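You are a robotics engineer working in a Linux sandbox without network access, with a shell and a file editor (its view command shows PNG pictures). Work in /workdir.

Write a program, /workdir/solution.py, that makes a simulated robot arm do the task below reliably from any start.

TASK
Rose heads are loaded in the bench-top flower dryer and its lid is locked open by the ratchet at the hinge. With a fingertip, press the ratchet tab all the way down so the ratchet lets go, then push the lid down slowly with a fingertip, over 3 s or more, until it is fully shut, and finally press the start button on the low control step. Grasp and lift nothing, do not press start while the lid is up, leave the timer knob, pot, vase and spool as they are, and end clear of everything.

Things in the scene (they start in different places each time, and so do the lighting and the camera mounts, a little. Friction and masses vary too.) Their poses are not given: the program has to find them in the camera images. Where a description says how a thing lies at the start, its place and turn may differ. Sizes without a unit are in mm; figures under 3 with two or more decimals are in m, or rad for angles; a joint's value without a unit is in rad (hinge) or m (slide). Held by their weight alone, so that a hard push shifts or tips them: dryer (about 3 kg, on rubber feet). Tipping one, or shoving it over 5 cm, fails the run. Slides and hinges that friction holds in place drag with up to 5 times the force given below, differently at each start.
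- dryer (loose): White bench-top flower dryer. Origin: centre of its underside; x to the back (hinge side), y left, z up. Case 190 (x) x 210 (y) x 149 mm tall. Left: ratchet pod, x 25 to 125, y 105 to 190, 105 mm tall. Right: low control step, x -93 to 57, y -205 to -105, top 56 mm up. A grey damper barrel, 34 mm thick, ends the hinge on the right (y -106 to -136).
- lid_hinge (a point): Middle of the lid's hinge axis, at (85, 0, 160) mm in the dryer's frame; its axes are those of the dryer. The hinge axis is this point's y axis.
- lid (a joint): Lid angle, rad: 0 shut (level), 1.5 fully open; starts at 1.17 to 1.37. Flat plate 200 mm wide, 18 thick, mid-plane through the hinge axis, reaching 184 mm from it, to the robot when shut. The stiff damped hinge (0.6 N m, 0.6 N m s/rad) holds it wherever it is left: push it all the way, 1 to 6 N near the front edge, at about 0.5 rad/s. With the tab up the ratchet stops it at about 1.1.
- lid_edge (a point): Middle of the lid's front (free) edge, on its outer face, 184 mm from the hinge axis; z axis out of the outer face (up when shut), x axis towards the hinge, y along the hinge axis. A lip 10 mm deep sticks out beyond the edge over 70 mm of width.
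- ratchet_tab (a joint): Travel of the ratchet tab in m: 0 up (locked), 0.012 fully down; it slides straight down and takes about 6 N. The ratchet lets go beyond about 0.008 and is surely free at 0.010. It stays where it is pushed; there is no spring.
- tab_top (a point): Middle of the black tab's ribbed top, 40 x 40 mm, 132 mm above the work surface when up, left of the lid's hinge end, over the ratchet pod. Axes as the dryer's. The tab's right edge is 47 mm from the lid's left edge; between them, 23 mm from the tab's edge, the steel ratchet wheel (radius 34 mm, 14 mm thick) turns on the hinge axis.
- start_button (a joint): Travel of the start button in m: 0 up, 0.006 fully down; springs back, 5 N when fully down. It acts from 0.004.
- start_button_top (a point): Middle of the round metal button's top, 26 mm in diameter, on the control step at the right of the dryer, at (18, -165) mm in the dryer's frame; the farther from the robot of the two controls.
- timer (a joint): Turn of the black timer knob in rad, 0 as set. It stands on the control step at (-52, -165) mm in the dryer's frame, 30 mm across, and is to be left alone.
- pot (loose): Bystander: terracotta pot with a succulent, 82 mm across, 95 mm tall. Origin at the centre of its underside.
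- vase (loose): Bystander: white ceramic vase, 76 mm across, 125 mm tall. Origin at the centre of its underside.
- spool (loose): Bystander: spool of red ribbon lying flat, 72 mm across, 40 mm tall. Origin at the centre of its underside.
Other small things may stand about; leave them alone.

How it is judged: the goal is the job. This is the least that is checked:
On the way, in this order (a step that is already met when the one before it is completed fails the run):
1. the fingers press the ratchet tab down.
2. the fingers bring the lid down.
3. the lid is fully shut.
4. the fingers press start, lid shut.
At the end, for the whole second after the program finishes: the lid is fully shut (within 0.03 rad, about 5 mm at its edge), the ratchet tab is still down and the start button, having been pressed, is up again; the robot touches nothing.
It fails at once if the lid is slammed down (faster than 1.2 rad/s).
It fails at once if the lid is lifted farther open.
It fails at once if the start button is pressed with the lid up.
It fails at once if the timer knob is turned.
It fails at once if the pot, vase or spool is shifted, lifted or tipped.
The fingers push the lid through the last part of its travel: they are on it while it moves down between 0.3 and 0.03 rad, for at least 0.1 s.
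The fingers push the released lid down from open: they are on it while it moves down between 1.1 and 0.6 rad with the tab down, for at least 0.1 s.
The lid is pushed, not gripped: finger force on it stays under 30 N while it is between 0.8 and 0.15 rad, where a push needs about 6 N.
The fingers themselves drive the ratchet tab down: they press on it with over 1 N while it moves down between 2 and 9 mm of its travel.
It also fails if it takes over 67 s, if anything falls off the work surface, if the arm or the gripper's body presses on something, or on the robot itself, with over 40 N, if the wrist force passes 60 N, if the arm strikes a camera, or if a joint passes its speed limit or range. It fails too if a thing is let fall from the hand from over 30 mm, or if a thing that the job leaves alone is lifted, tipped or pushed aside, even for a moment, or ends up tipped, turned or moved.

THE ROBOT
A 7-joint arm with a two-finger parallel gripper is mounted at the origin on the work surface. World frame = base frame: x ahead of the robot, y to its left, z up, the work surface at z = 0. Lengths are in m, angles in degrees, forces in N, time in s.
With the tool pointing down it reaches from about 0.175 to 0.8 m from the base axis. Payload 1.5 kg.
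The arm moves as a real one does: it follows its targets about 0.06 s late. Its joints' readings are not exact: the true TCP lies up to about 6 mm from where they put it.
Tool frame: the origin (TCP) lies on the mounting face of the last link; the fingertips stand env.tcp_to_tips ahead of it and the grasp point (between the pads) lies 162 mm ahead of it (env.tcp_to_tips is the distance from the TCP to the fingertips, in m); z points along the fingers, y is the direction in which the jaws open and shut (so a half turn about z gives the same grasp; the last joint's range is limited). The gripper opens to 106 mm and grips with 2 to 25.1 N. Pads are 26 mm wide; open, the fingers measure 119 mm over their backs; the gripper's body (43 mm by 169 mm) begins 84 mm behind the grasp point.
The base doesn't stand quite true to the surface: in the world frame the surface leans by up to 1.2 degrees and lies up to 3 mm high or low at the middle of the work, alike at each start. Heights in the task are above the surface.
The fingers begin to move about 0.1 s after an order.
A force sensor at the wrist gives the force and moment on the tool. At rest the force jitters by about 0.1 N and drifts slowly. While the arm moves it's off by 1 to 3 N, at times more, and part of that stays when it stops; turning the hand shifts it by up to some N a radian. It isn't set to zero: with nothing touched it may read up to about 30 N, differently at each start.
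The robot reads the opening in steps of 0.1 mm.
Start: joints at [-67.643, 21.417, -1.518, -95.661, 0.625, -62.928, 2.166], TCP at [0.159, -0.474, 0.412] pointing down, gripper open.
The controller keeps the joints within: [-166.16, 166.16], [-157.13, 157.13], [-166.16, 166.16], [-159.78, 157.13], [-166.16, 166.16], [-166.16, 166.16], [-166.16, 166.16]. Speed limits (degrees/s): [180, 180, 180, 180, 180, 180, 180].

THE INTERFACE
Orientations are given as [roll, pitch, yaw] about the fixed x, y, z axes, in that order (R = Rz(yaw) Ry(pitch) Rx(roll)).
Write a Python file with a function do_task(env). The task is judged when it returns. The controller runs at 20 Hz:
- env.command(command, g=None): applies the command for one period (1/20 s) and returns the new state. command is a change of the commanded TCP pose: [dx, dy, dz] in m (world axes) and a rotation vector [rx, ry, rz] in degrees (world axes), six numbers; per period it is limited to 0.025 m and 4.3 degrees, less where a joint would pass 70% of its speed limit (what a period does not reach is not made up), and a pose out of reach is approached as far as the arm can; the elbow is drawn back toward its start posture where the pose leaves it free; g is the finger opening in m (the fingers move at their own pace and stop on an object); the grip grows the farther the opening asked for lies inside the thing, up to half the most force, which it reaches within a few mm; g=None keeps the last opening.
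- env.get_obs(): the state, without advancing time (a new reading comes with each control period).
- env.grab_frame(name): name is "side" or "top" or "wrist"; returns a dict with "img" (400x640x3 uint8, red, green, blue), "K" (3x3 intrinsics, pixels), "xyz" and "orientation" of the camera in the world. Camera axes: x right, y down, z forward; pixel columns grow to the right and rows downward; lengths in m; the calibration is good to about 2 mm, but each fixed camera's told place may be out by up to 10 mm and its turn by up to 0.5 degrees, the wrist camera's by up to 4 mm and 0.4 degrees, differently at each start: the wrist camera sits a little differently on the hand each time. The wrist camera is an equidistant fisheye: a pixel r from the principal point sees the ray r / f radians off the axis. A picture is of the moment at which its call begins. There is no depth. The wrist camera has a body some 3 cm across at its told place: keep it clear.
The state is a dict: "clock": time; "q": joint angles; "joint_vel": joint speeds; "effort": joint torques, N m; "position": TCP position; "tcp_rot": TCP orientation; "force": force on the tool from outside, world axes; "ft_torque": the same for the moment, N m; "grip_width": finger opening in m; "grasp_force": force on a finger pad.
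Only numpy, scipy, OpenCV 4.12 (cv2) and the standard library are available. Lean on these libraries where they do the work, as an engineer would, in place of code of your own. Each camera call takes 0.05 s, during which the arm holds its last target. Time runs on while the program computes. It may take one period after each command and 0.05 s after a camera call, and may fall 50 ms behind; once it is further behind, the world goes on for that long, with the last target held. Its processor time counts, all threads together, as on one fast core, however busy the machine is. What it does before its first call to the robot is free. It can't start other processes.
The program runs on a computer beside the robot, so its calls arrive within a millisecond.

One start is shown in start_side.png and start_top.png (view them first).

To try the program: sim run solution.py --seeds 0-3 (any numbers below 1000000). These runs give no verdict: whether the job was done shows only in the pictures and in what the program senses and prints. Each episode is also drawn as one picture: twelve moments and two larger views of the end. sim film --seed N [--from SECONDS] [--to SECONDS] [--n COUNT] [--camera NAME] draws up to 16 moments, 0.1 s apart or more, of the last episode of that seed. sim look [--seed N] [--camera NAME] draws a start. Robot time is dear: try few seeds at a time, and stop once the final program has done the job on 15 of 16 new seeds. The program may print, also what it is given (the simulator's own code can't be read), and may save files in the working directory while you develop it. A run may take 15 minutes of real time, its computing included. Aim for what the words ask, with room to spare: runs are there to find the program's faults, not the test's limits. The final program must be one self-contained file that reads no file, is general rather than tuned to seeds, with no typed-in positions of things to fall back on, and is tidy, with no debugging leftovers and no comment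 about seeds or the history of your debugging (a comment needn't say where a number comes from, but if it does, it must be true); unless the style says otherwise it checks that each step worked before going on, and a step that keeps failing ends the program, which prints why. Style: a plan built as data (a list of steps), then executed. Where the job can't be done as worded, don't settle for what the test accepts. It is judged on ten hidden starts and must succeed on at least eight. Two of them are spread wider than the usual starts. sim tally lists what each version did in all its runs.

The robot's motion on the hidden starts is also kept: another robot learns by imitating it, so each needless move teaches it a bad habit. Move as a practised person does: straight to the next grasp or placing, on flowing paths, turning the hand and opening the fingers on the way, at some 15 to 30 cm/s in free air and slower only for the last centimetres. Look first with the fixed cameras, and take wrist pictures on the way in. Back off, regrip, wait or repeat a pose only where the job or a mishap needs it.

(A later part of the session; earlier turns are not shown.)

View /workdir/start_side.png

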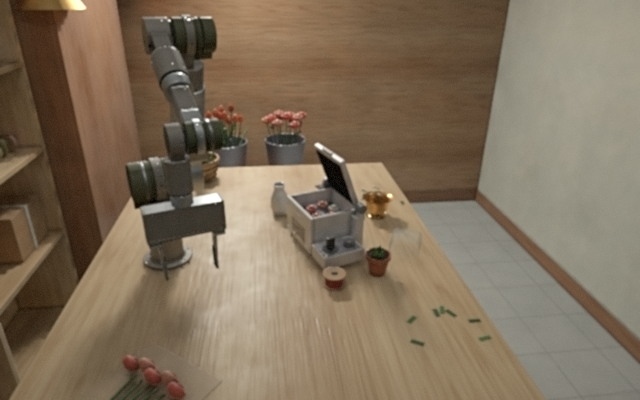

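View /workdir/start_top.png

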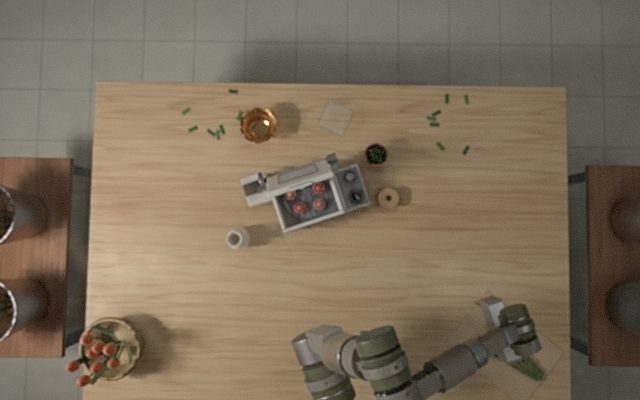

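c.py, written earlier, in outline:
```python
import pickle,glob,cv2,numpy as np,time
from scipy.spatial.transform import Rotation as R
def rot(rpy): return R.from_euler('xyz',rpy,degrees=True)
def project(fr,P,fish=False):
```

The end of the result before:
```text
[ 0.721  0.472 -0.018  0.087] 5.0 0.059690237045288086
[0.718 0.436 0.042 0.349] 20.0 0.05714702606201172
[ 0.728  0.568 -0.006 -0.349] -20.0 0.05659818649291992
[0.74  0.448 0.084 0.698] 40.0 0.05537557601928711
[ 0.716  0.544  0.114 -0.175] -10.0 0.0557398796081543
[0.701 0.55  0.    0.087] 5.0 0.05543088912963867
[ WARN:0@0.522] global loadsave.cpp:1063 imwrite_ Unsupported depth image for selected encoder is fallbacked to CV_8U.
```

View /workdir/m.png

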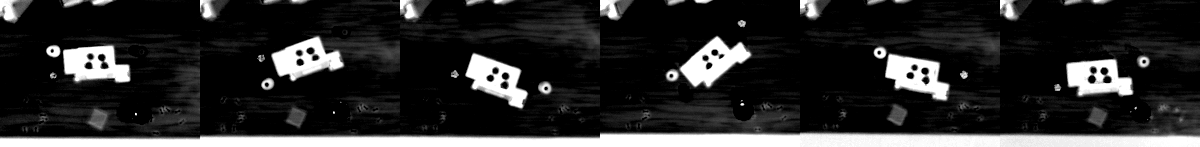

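```bash
cd /workdir; sim run ex.py --seeds 0-1; ls data pics
```

```text
seed 0: stopped at 23.37 s: the arm or the gripper's body pressed on something with over 40 N (23.37 s)
  peaks (forces smoothed over 0.04 s; joint_speed as a share of its limit): {'wrist_N': 42.0, 'joint_speed': 0.71}
  printed:
    [-0.15, -0.2, 0.36] [-0.0009 -0.0003  0.0001] [ -26.    1.    8. -102.   -0.  -78.    2.] [  4.6   9.6 -16.4] 0.000456
    [-0.12, 0, 0.38] [-0.0009 -0.0006  0.0003] [ -4.   8.  14. -91.  -2. -82.  -0.] [  4.4   9.4 -16.8] 0.000456
    [-0.05, 0.15, 0.4] [-0.0008 -0.0003  0.0002] [  6.  24.  19. -65.  -8. -92. -47.] [  4.4   8.9 -16.8] 0.000456
    [0.085, 0.19, 0.36] [-0.0004  0.0001 -0.0011] [   7.   47.   22.  -31.  -17. -104.  -51.] [  4.8   8.5 -16.3] 0.000456
    [0.085, 0.18, 0.22] [-0.0011 -0.0005 -0.0001] [ 10.  50.  13. -48. -16. -88. -49.] [  4.2   8.8 -17.2] 0.000456
    [0.085, 0.17, 0.16] [-0.0009 -0.0009 -0.0001] [ 11.  52.  10. -54. -14. -80. -50.] [  4.5   9.  -16.4] 0.000456
    [0.085, 0.19, 0.42] [-0.0005 -0.0021 -0.0055] [   2.   49.   59.  -19.  -49. -119.  -49.] [  4.4   9.3 -16.1] 0.000456
    [0.1, 0, 0.4] [-0.0059  0.0011 -0.0098] [ -21.   58.  107.  -20.  -81. -144.  -59.] [  4.3   8.7 -16.8] 0.000456
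    [0.018, -0.2, 0.42] [-0.0055  0.0014 -0.01  ] [  -6.   71.   30.   56.  -67. -149. -130.] [  4.4   8.8 -16.5] 0.000456
    [0.018, -0.2, 0.3] [-0.0059  0.0011 -0.0099] [  -8.   81.   39.   70.  -61. -152. -132.] [  4.6   9.3 -16.7] 0.000456
seed 1: ran (26.9 s)
  peaks (forces smoothed over 0.04 s; joint_speed as a share of its limit): {'wrist_N': 3.09, 'joint_speed': 0.33}
  printed:
    [-0.15, -0.2, 0.36] [-0.001  -0.0005  0.0002] [-30.  12.  16. -89.  -3. -80. -53.] [ 1.2 -8.9 -4.2] 0.000456
    [-0.12, 0, 0.38] [-0.0013 -0.0005 -0.0003] [  -6.   -4.   11. -103.    1.  -81.  -66.] [ 1.4 -8.5 -4.1] 0.000456
    [-0.05, 0.15, 0.4] [-0.0008 -0.0004  0.0001] [  23.   -4.    8. -100.    1.  -84.  -99.] [ 0.9 -8.9 -4.3] 0.000456
    [0.085, 0.19, 0.36] [-0.0008 -0.0004  0.0005] [ 33.  13.   8. -88.  -2. -80. -89.] [ 0.9 -8.5 -4. ] 0.000456
    [0.085, 0.18, 0.22] [-0.0012 -0.0008 -0.0002] [  42.   20.    0. -102.  -10.  -58.  -82.] [ 0.8 -8.8 -4.5] 0.000456
    [0.085, 0.17, 0.16] [-0.0012 -0.0006 -0.    ] [  44.   25.   -3. -106.   -9.  -49.  -83.] [ 1.3 -8.2 -4. ] 0.000456
    [0.085, 0.19, 0.42] [-0.0012 -0.0005  0.0005] [ 38.  13.   1. -78.  -0. -89. -91.] [ 0.8 -9.  -4.3] 0.000456
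    [0.1, 0, 0.4] [-0.0005  0.0003 -0.0003] [  19.   34.    5.  -52.   -9. -112. -108.] [ 0.9 -8.5 -4.9] 0.000456
    [0.018, -0.2, 0.42] [-0.0006  0.0005  0.0007] [  -6.   27.    5.  -57.   -2.  -95. -132.] [ 0.6 -9.  -4.2] 0.000456
    [0.018, -0.2, 0.3] [-0.0005  0.0001 -0.0007] [ -14.   36.   10.  -62.    5.  -93. -135.] [ 1.  -8.5 -4.1] 0.000456
    [-0.08, -0.2, 0.25] [-0.0008  0.      0.0004] [ -3.  26. -11. -87.   5. -67. -55.] [ 1.6 -8.3 -4.2] 0.000456
    [-0.03, -0.2, 0.17] [-0.0002 -0.0002  0.0007] [-12.  39.   1. -78.   9. -75. -55.] [ 1.6 -8.8 -4.1] 0.000456
seed 0 drawn, picture: /workdir/pics/film_8_0.png
seed 1 drawn, picture: /workdir/pics/film_8_1.png
2 run
data:
e_1799217227910.pkl
s_1799217090820.pkl
s_1799217090845.pkl
s_1799217090873.pkl
s_1799217090966.pkl
s_1799217092573.pkl
s_1799217092608.pkl

pics:
film_8_0.png
film_8_1.png
look_1.png
look_2.png
look_3.png
look_4.png
look_5.png
look_6.png
look_7.png
look_8.png
look_9.png
```

View /workdir/pics/film_8_0.png

```bash
cd /workdir; cat > k.py <<'E'
import pickle,glob,cv2,numpy as np
from scipy.spatial.transform import Rotation as R
from scipy.optimize import least_squares
d=pickle.load(open(glob.glob('data/e_*')[0],'rb'))
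Q=np.radians([l[2]['q'] for l in d['log']]);P=np.array([l[2]['position'] for l in d['log']]);Rm=R.from_euler('xyz',[l[2]['tcp_rot'] for l in d['log']],degrees=True)
import itertools
def chain(Q,sg):
    Rs=[R.identity(len(Q))]
    for i,a in enumerate('zyzyzyz'): Rs.append(Rs[-1]*R.from_euler(a,sg[i]*Q[:,i]))
    return Rs
res=[]
for sg in itertools.product([1,-1],repeat=7):
    E=chain(Q[::10],sg)[-1].inv()*Rm[::10]; m=E.mean(); res.append(((m.inv()*E).magnitude().max(),sg,m.as_euler('xyz',degrees=True)))
res.sort(key=lambda r:r[0]); print(res[:3]); sg=res[0][1]
Rs=chain(Q,sg)
A=np.concatenate([r.as_matrix() for r in Rs],axis=2)
for cols in ([2,8,14,20],[2,3,4,6,8,9,10,12,14,15,16,18,20]):
    B=A[:,:,cols].reshape(-1,len(cols)); s=np.linalg.lstsq(B,P.ravel(),rcond=None)[0]; print(dict(zip(cols,s.round(4))),abs(B@s-P.ravel()).max())
ims=[p[0]['img'][...,::-1] for p in d['pics']]; print(len(ims))
cv2.imwrite('m.png',np.vstack([np.hstack(ims[i:i+3]) for i in (0,3,6,9)]))
e=d['ext']
cv2.imwrite('m2.png',np.vstack([np.hstack([cv2.resize(e[i][0]['img'][0:300,120:440,::-1],None,fx=2.5,fy=2.5,interpolation=cv2.INTER_CUBIC),cv2.resize(e[i][1]['img'][100:400,160:480,::-1],None,fx=2.5,fy=2.5,interpolation=cv2.INTER_CUBIC)]) for i in (5,8)]))
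E
python3 k.py
```

View /workdir/m.png

View /workdir/m2.png

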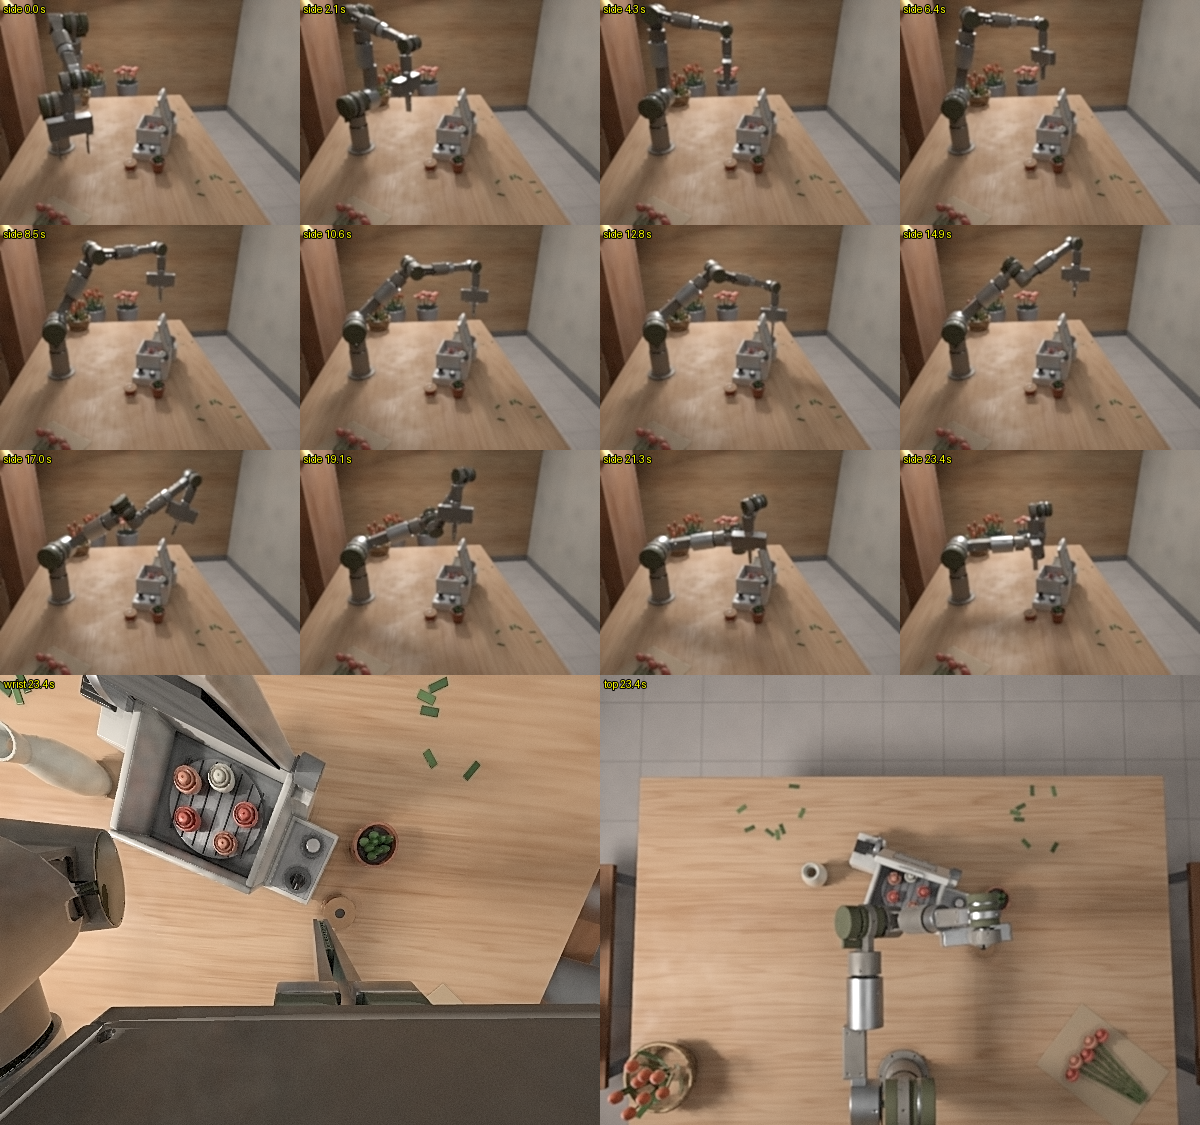

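```text
[(np.float64(9.393520752918549e-16), (1, 1, 1, -1, 1, -1, 1), array([  0.,   0., 180.])), (np.float64(0.36022639956140756), (1, 1, 1, -1, -1, -1, 1), array([  0.1911025 ,  -2.06054549, 179.57423321])), (np.float64(0.556074957737908), (1, 1, -1, -1, 1, -1, 1), array([ -0.88761512,   0.79420747, 170.92344459]))]
{2: np.float64(0.3059), 8: np.float64(0.4537), 14: np.float64(0.3844), 20: np.float64(0.1458)} 0.034001294435874185
{2: np.float64(0.2866), 3: np.float64(-0.0), 4: np.float64(0.0971), 6: np.float64(-0.0), 8: np.float64(0.4666), 9: np.float64(0.0), 10: np.float64(-0.0745), 12: np.float64(0.0), 14: np.float64(0.3727), 15: np.float64(0.0), 16: np.float64(-0.0465), 18: np.float64(-0.0), 20: np.float64(0.1404)} 7.771561172376096e-16
12
```

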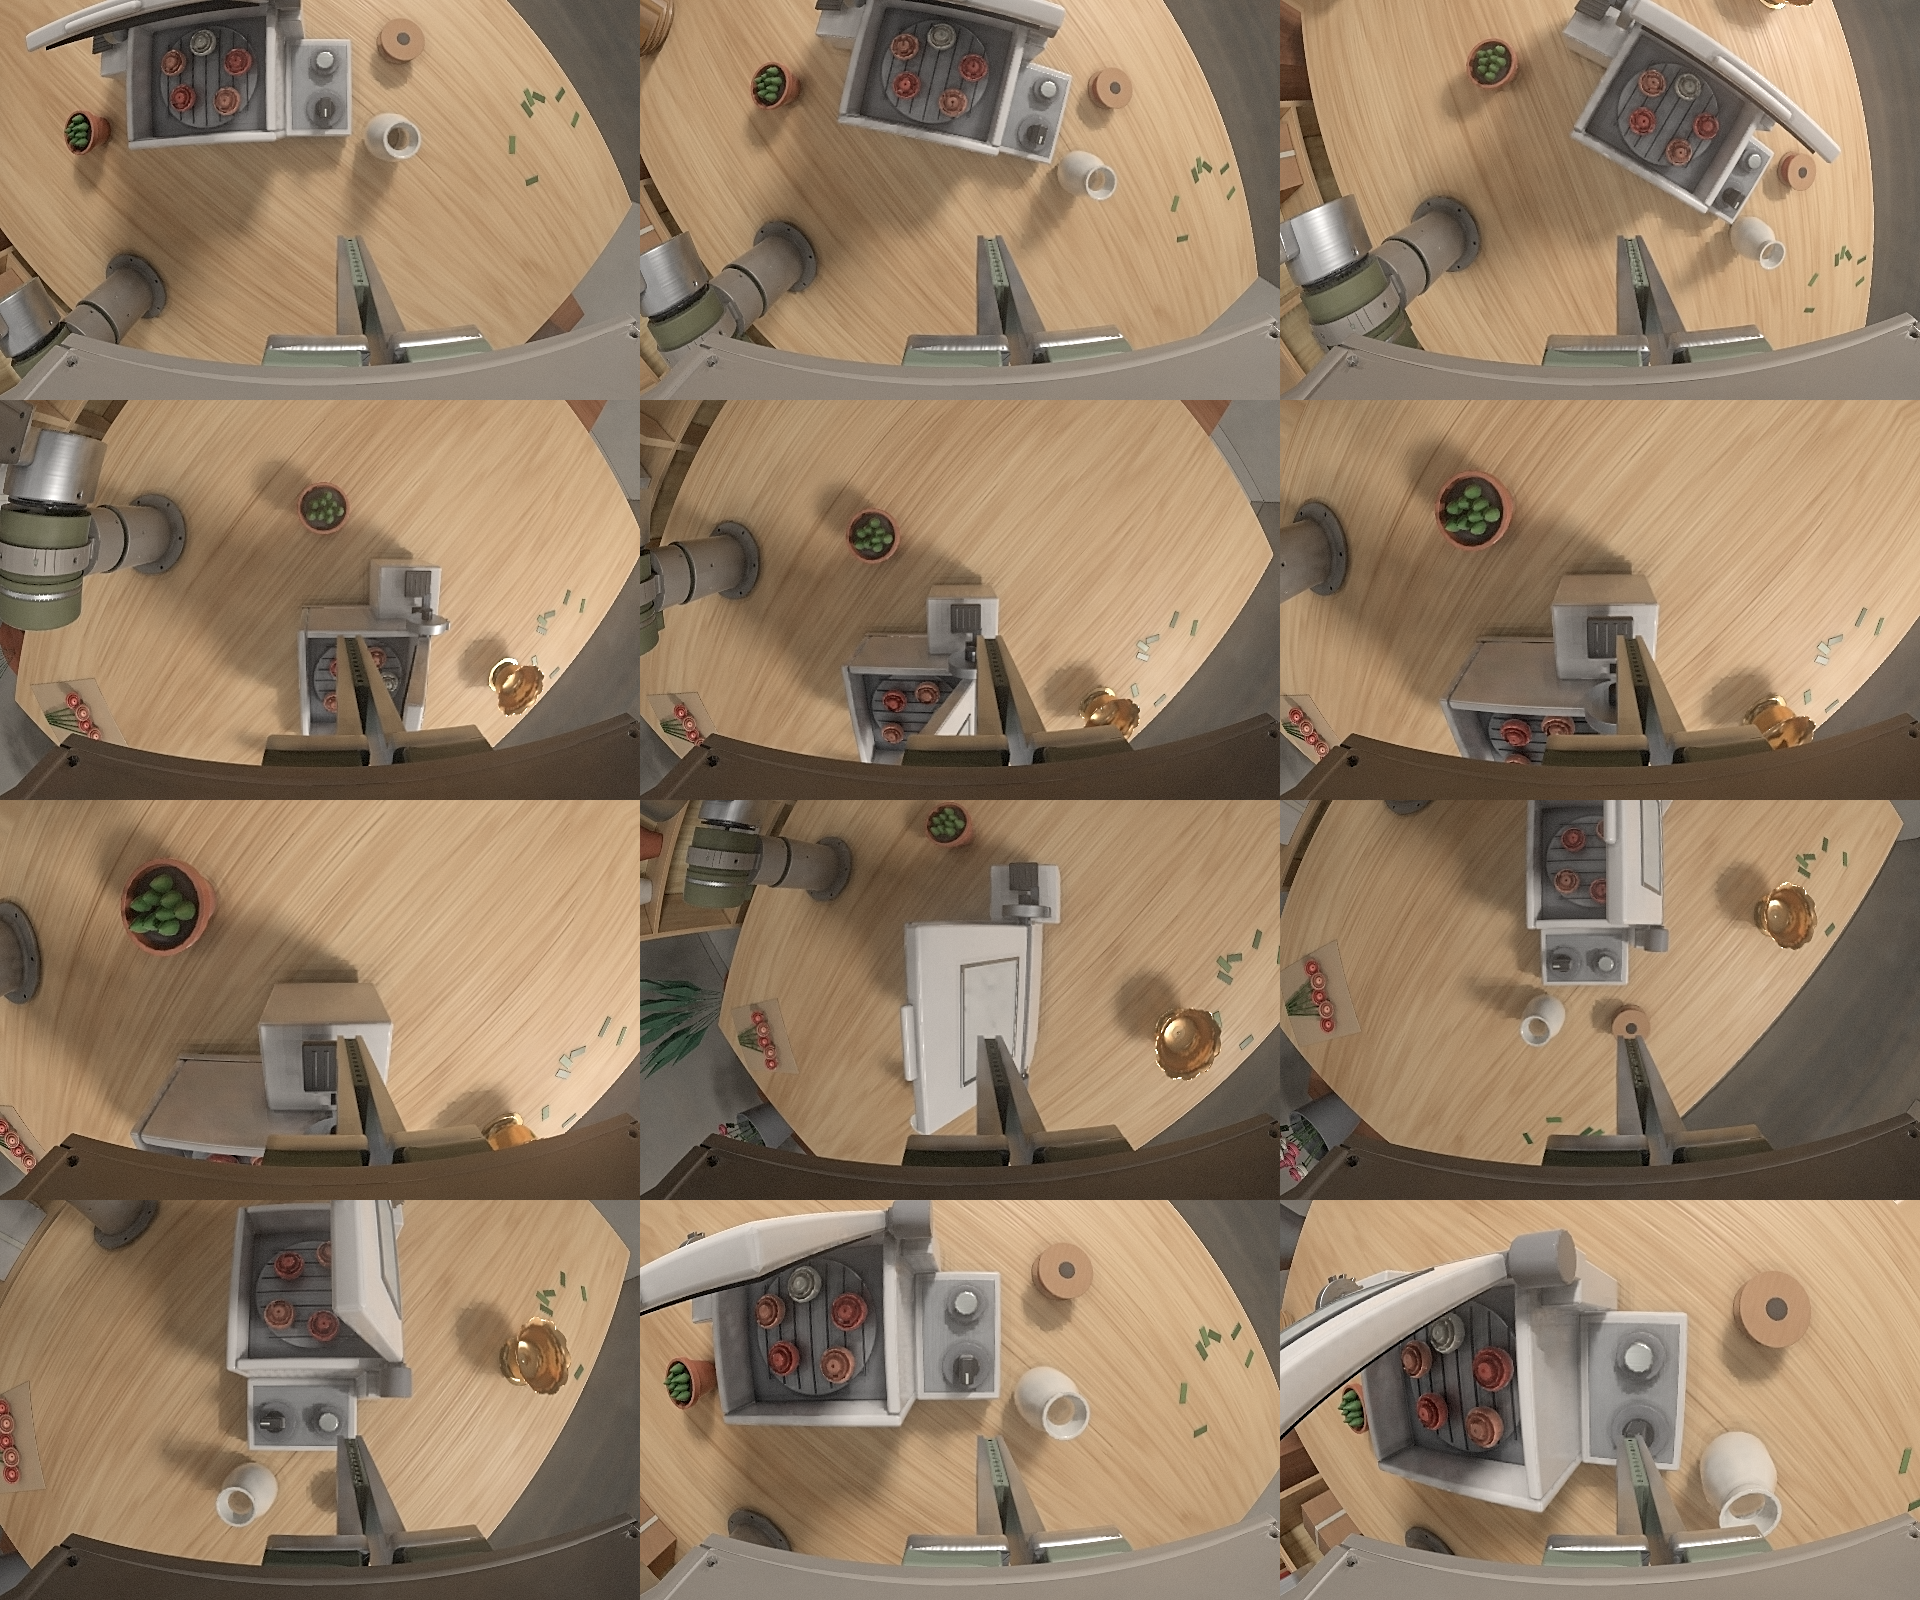

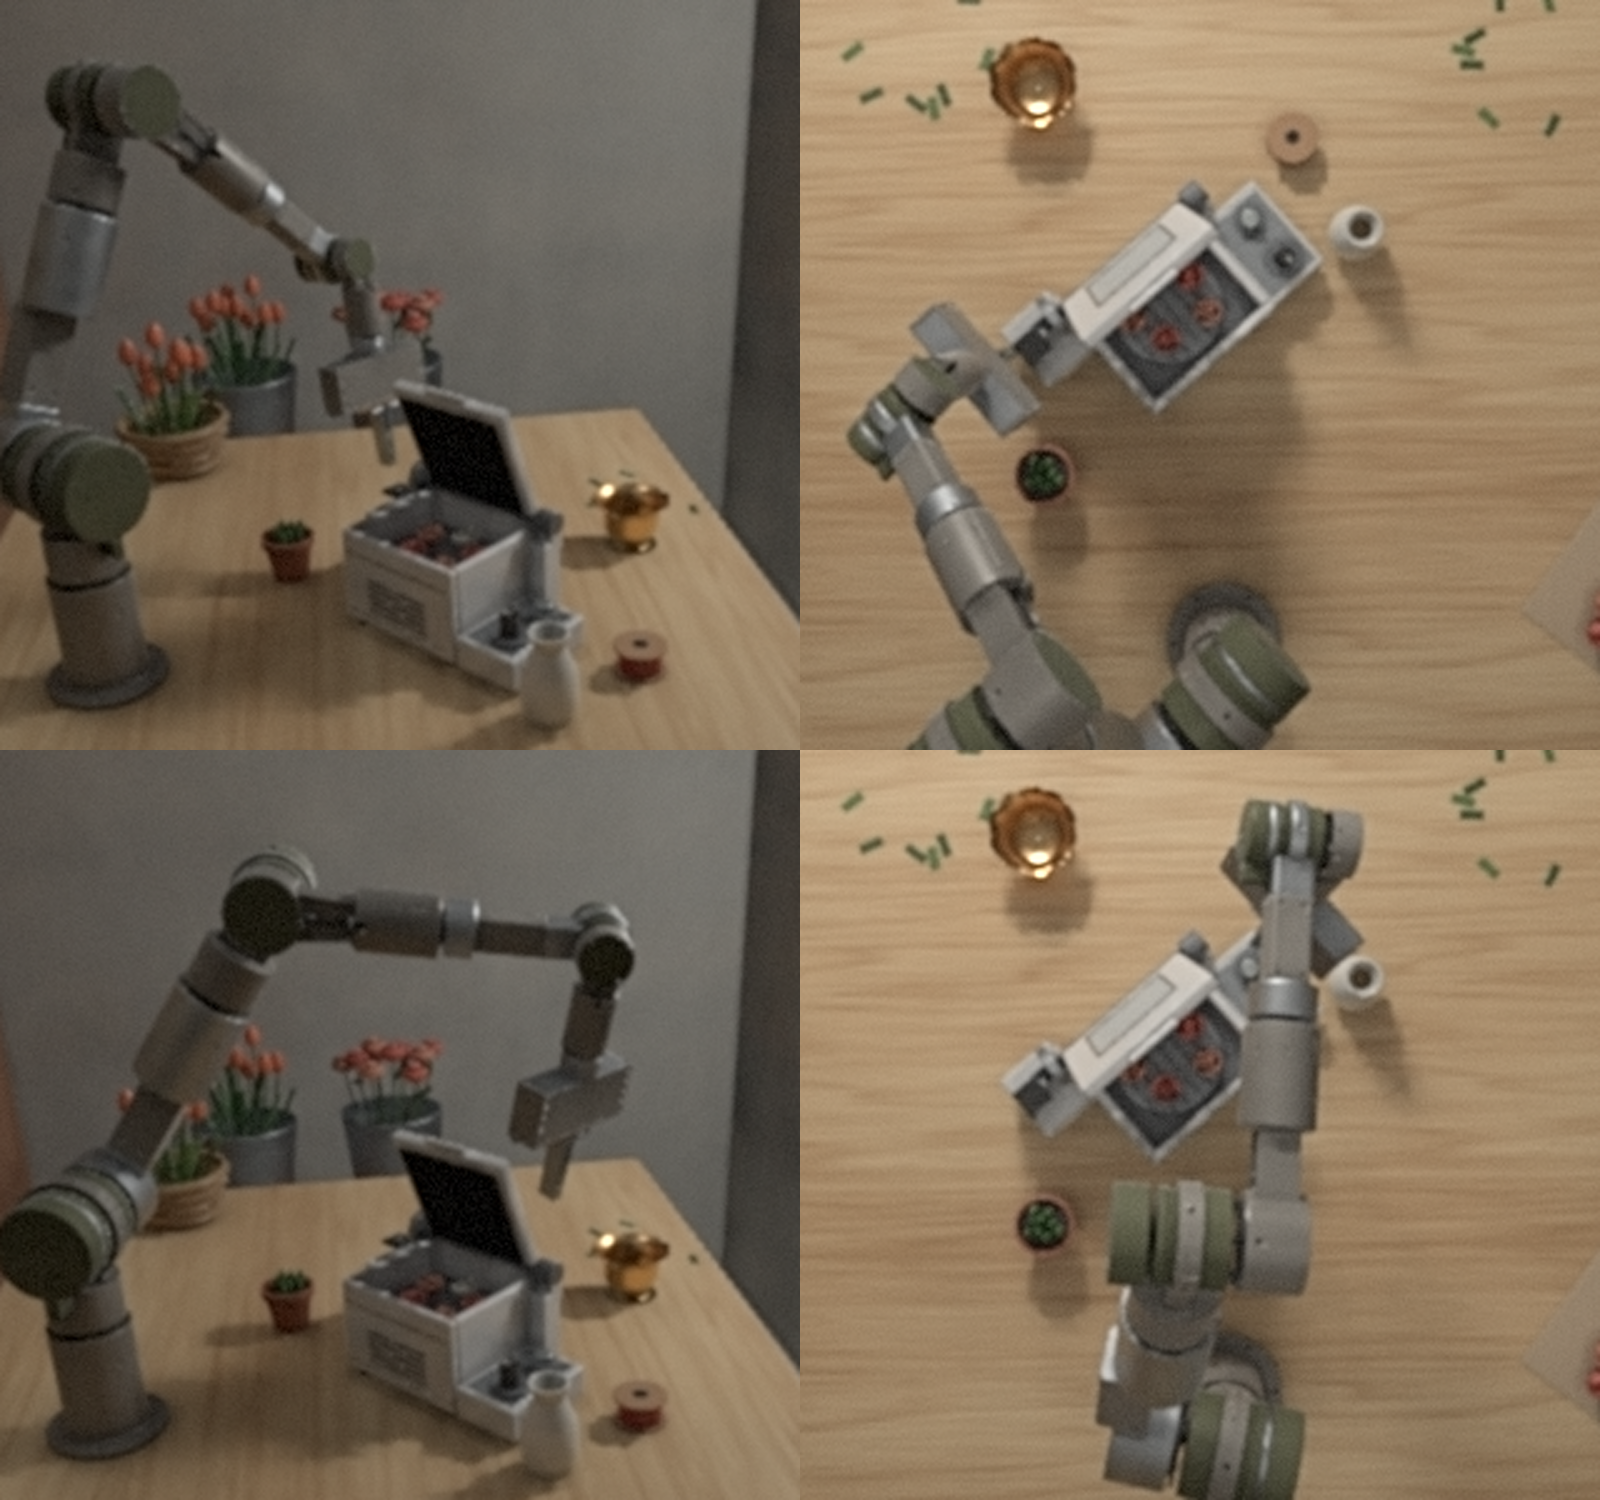

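```bash
cd /workdir; cat > z.py <<'E'
import pickle,glob,cv2,numpy as np
d=pickle.load(open(glob.glob('data/e_*')[0],'rb'))
ims=[p[0]['img'][...,::-1] for p in d['pics']]
def cr(i,x,y): return cv2.resize(ims[i][y:y+200,x:x+200],None,fx=4,fy=4,interpolation=cv2.INTER_CUBIC)
cv2.imwrite('m.png',np.vstack([np.hstack([cr(6,230,170),cr(3,300,120)]),np.hstack([cr(11,260,80),cr(9,220,120)])]))
import sys
for l in d['log'][:100:4]: print((l[2]['position']-l[0]).round(4),l[2]['force'].round(1),l[2]['grip_width'])
E
python3 z.py; mkdir -p lk; for s in $(seq 100 159); do f=$(sim look --seed $s --camera top | awk '{print $2}'); mv $f lk/$s.png; done
cat > sp.py <<'E'
from c import *
d=pickle.load(open(sorted(glob.glob('data/s_*'))[0],'rb'))['top']; d['xyz']=np.array([.412,.01,1.75]); d['orientation']=[-175.7,.3,-90]
r=[]
for f in sorted(glob.glob('lk/*')):
    d['img']=cv2.imread(f)[...,::-1].copy(); b,_=coarse(d); r.append([int(f[3:6]),*b[:3],np.degrees(b[3]),np.hypot(b[1]+.085*np.cos(b[3])-.167*np.sin(b[3]),b[2]+.085*np.sin(b[3])+.167*np.cos(b[3]))])
np.set_printoptions(suppress=True,precision=3); r=np.array(r); print(r[np.argsort(r[:,4])])
E
python3 sp.py
```

View /workdir/m.png

```text
[-0.0003 -0.0003 -0.0001] [ 1.6 -9.2 -4.2] 0.10602
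[-0.0032 -0.0032  0.    ] [ 0.9 -9.5 -3.6] 0.08185200000000001
[-0.0045 -0.0042 -0.0009] [ 1.9 -7.9 -3.3] 0.03762
[-0.0056 -0.0052 -0.0015] [ 1.9 -8.6 -6.8] 0.002052
[-0.0067 -0.0062 -0.0018] [ 1.8 -9.3 -4.4] 0.000456
[-0.0076 -0.0069 -0.0019] [ -0.3 -10.2  -6.3] 0.000456
[-0.0082 -0.0072 -0.0019] [ 1.5 -9.2 -3.5] 0.000456
[-0.0088 -0.0072 -0.0023] [ 1.5 -8.1 -3.9] 0.000456
[-0.0093 -0.0068 -0.0028] [ 0.9 -8.1 -5.2] 0.000456
[-0.009  -0.0065 -0.0027] [ 3.6 -7.5 -5.3] 0.000456
[-0.0088 -0.0058 -0.0022] [ 2.1 -6.5 -5. ] 0.000456
[-0.0081 -0.0048 -0.0014] [ 1.7 -7.9 -3.4] 0.000456
[-0.0069 -0.0037 -0.001 ] [ 1.4 -7.9 -5.3] 0.000456
[-0.005  -0.0027 -0.0006] [ 1.5 -8.9 -2.6] 0.000456
[-0.0024 -0.0011 -0.0005] [ 0.5 -8.7 -4.1] 0.000456
[-0.0008 -0.0001  0.0001] [ 1.7 -8.3 -4.1] 0.000456
[-0.001  -0.0005  0.0002] [ 1.2 -8.9 -4.2] 0.000456
[ 0.002  -0.0048 -0.0006] [ 1.5 -9.5 -5.4] 0.000456
[ 0.0033 -0.0066 -0.0004] [ 0.4 -8.5 -5.1] 0.000456
[ 0.0039 -0.0079 -0.0003] [ 0.8 -8.4 -4.5] 0.000456
[ 0.0029 -0.0049  0.0018] [ 2.6 -7.7 -2. ] 0.000456
[ 0.0037 -0.0087 -0.0004] [ 3.5 -8.8 -2.8] 0.000456
[ 0.0023 -0.0061 -0.    ] [ 2.  -8.1 -3.6] 0.000456
[ 0.0004 -0.0027  0.0003] [ 0.4 -9.1 -4.5] 0.000456
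[-0.0016 -0.0002 -0.    ] [ 1.3 -8.5 -3.8] 0.000456
[[125.      0.64    0.55   -0.036 -35.      0.717]
 [146.      0.638   0.52   -0.018 -25.      0.675]
 [131.      0.743   0.49   -0.108 -20.      0.627]
 [101.      0.676   0.574  -0.066 -20.      0.714]
 [145.      0.693   0.544   0.006 -20.      0.694]
 [151.      0.72    0.448  -0.126 -20.      0.585]
 [102.      0.662   0.544   0.048 -20.      0.703]
 [119.      0.691   0.568  -0.078 -15.      0.696]
 [128.      0.707   0.568  -0.054 -15.      0.699]
 [117.      0.686   0.484  -0.006 -15.      0.624]
 [112.      0.68    0.502   0.054 -15.      0.656]
 [130.      0.69    0.412  -0.156 -15.      0.538]
 [104.      0.674   0.562  -0.012 -10.      0.689]
 [123.      0.723   0.454  -0.06  -10.      0.574]
 [109.      0.756   0.538  -0.024 -10.      0.663]
 [106.      0.745   0.454  -0.138 -10.      0.567]
 [141.      0.646   0.502   0.162 -10.      0.689]
 [152.      0.725   0.592   0.024 -10.      0.726]
 [158.      0.646   0.526   0.048 -10.      0.669]
 [149.      0.703   0.538  -0.084  -5.      0.642]
 [133.      0.63    0.556   0.042  -5.      0.685]
 [118.      0.652   0.598   0.006  -5.      0.716]
 [103.      0.695   0.46   -0.054  -5.      0.569]
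 [120.      0.738   0.46   -0.132  -5.      0.56 ]
 [124.      0.71    0.49   -0.018   0.      0.594]
 [159.      0.653   0.46    0.078   0.      0.598]
 [136.      0.628   0.616  -0.15    0.      0.701]
 [139.      0.651   0.574  -0.03    0.      0.673]
 [157.      0.68    0.466   0.12    0.      0.621]
 [144.      0.689   0.46   -0.018   0.      0.565]
 [134.      0.68    0.502  -0.084   0.      0.593]
 [110.      0.702   0.616  -0.042   5.      0.699]
 [150.      0.691   0.496   0.018   5.      0.598]
 [135.      0.709   0.514  -0.072   5.      0.593]
 [140.      0.685   0.598   0.042   5.      0.702]
 [108.      0.712   0.544  -0.084   5.      0.621]
 [114.      0.693   0.478  -0.114   5.      0.551]
 [122.      0.667   0.574  -0.09    5.      0.65 ]
 [143.      0.629   0.508   0.114   5.      0.646]
 [138.      0.629   0.502   0.168  10.      0.656]
 [154.      0.668   0.508   0.078  10.      0.619]
 [127.      0.708   0.544  -0.096  10.      0.604]
 [100.      0.634   0.49    0.12   10.      0.621]
 [142.      0.68    0.556   0.012  10.      0.64 ]
 [105.      0.707   0.586   0.09   15.      0.682]
 [155.      0.67    0.586   0.114  15.      0.692]
 [137.      0.714   0.622   0.048  15.      0.7  ]
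 [121.      0.595   0.55   -0.066  15.      0.6  ]
 [156.      0.709   0.508   0.006  15.      0.579]
 [153.      0.744   0.526   0.078  20.      0.609]
 [113.      0.675   0.562  -0.144  20.      0.586]
 [132.      0.718   0.496  -0.03   25.      0.526]
 [111.      0.722   0.562  -0.042  25.      0.587]
 [107.      0.687   0.484   0.108  25.      0.572]
 [147.      0.734   0.52    0.096  25.      0.598]
 [116.      0.595   0.538  -0.006  25.      0.574]
 [148.      0.716   0.4     0.102  25.      0.499]
 [115.      0.69    0.478  -0.006  30.      0.502]
 [129.      0.719   0.466  -0.054  40.      0.443]
 [126.      0.723   0.436   0.168  55.      0.482]]
```

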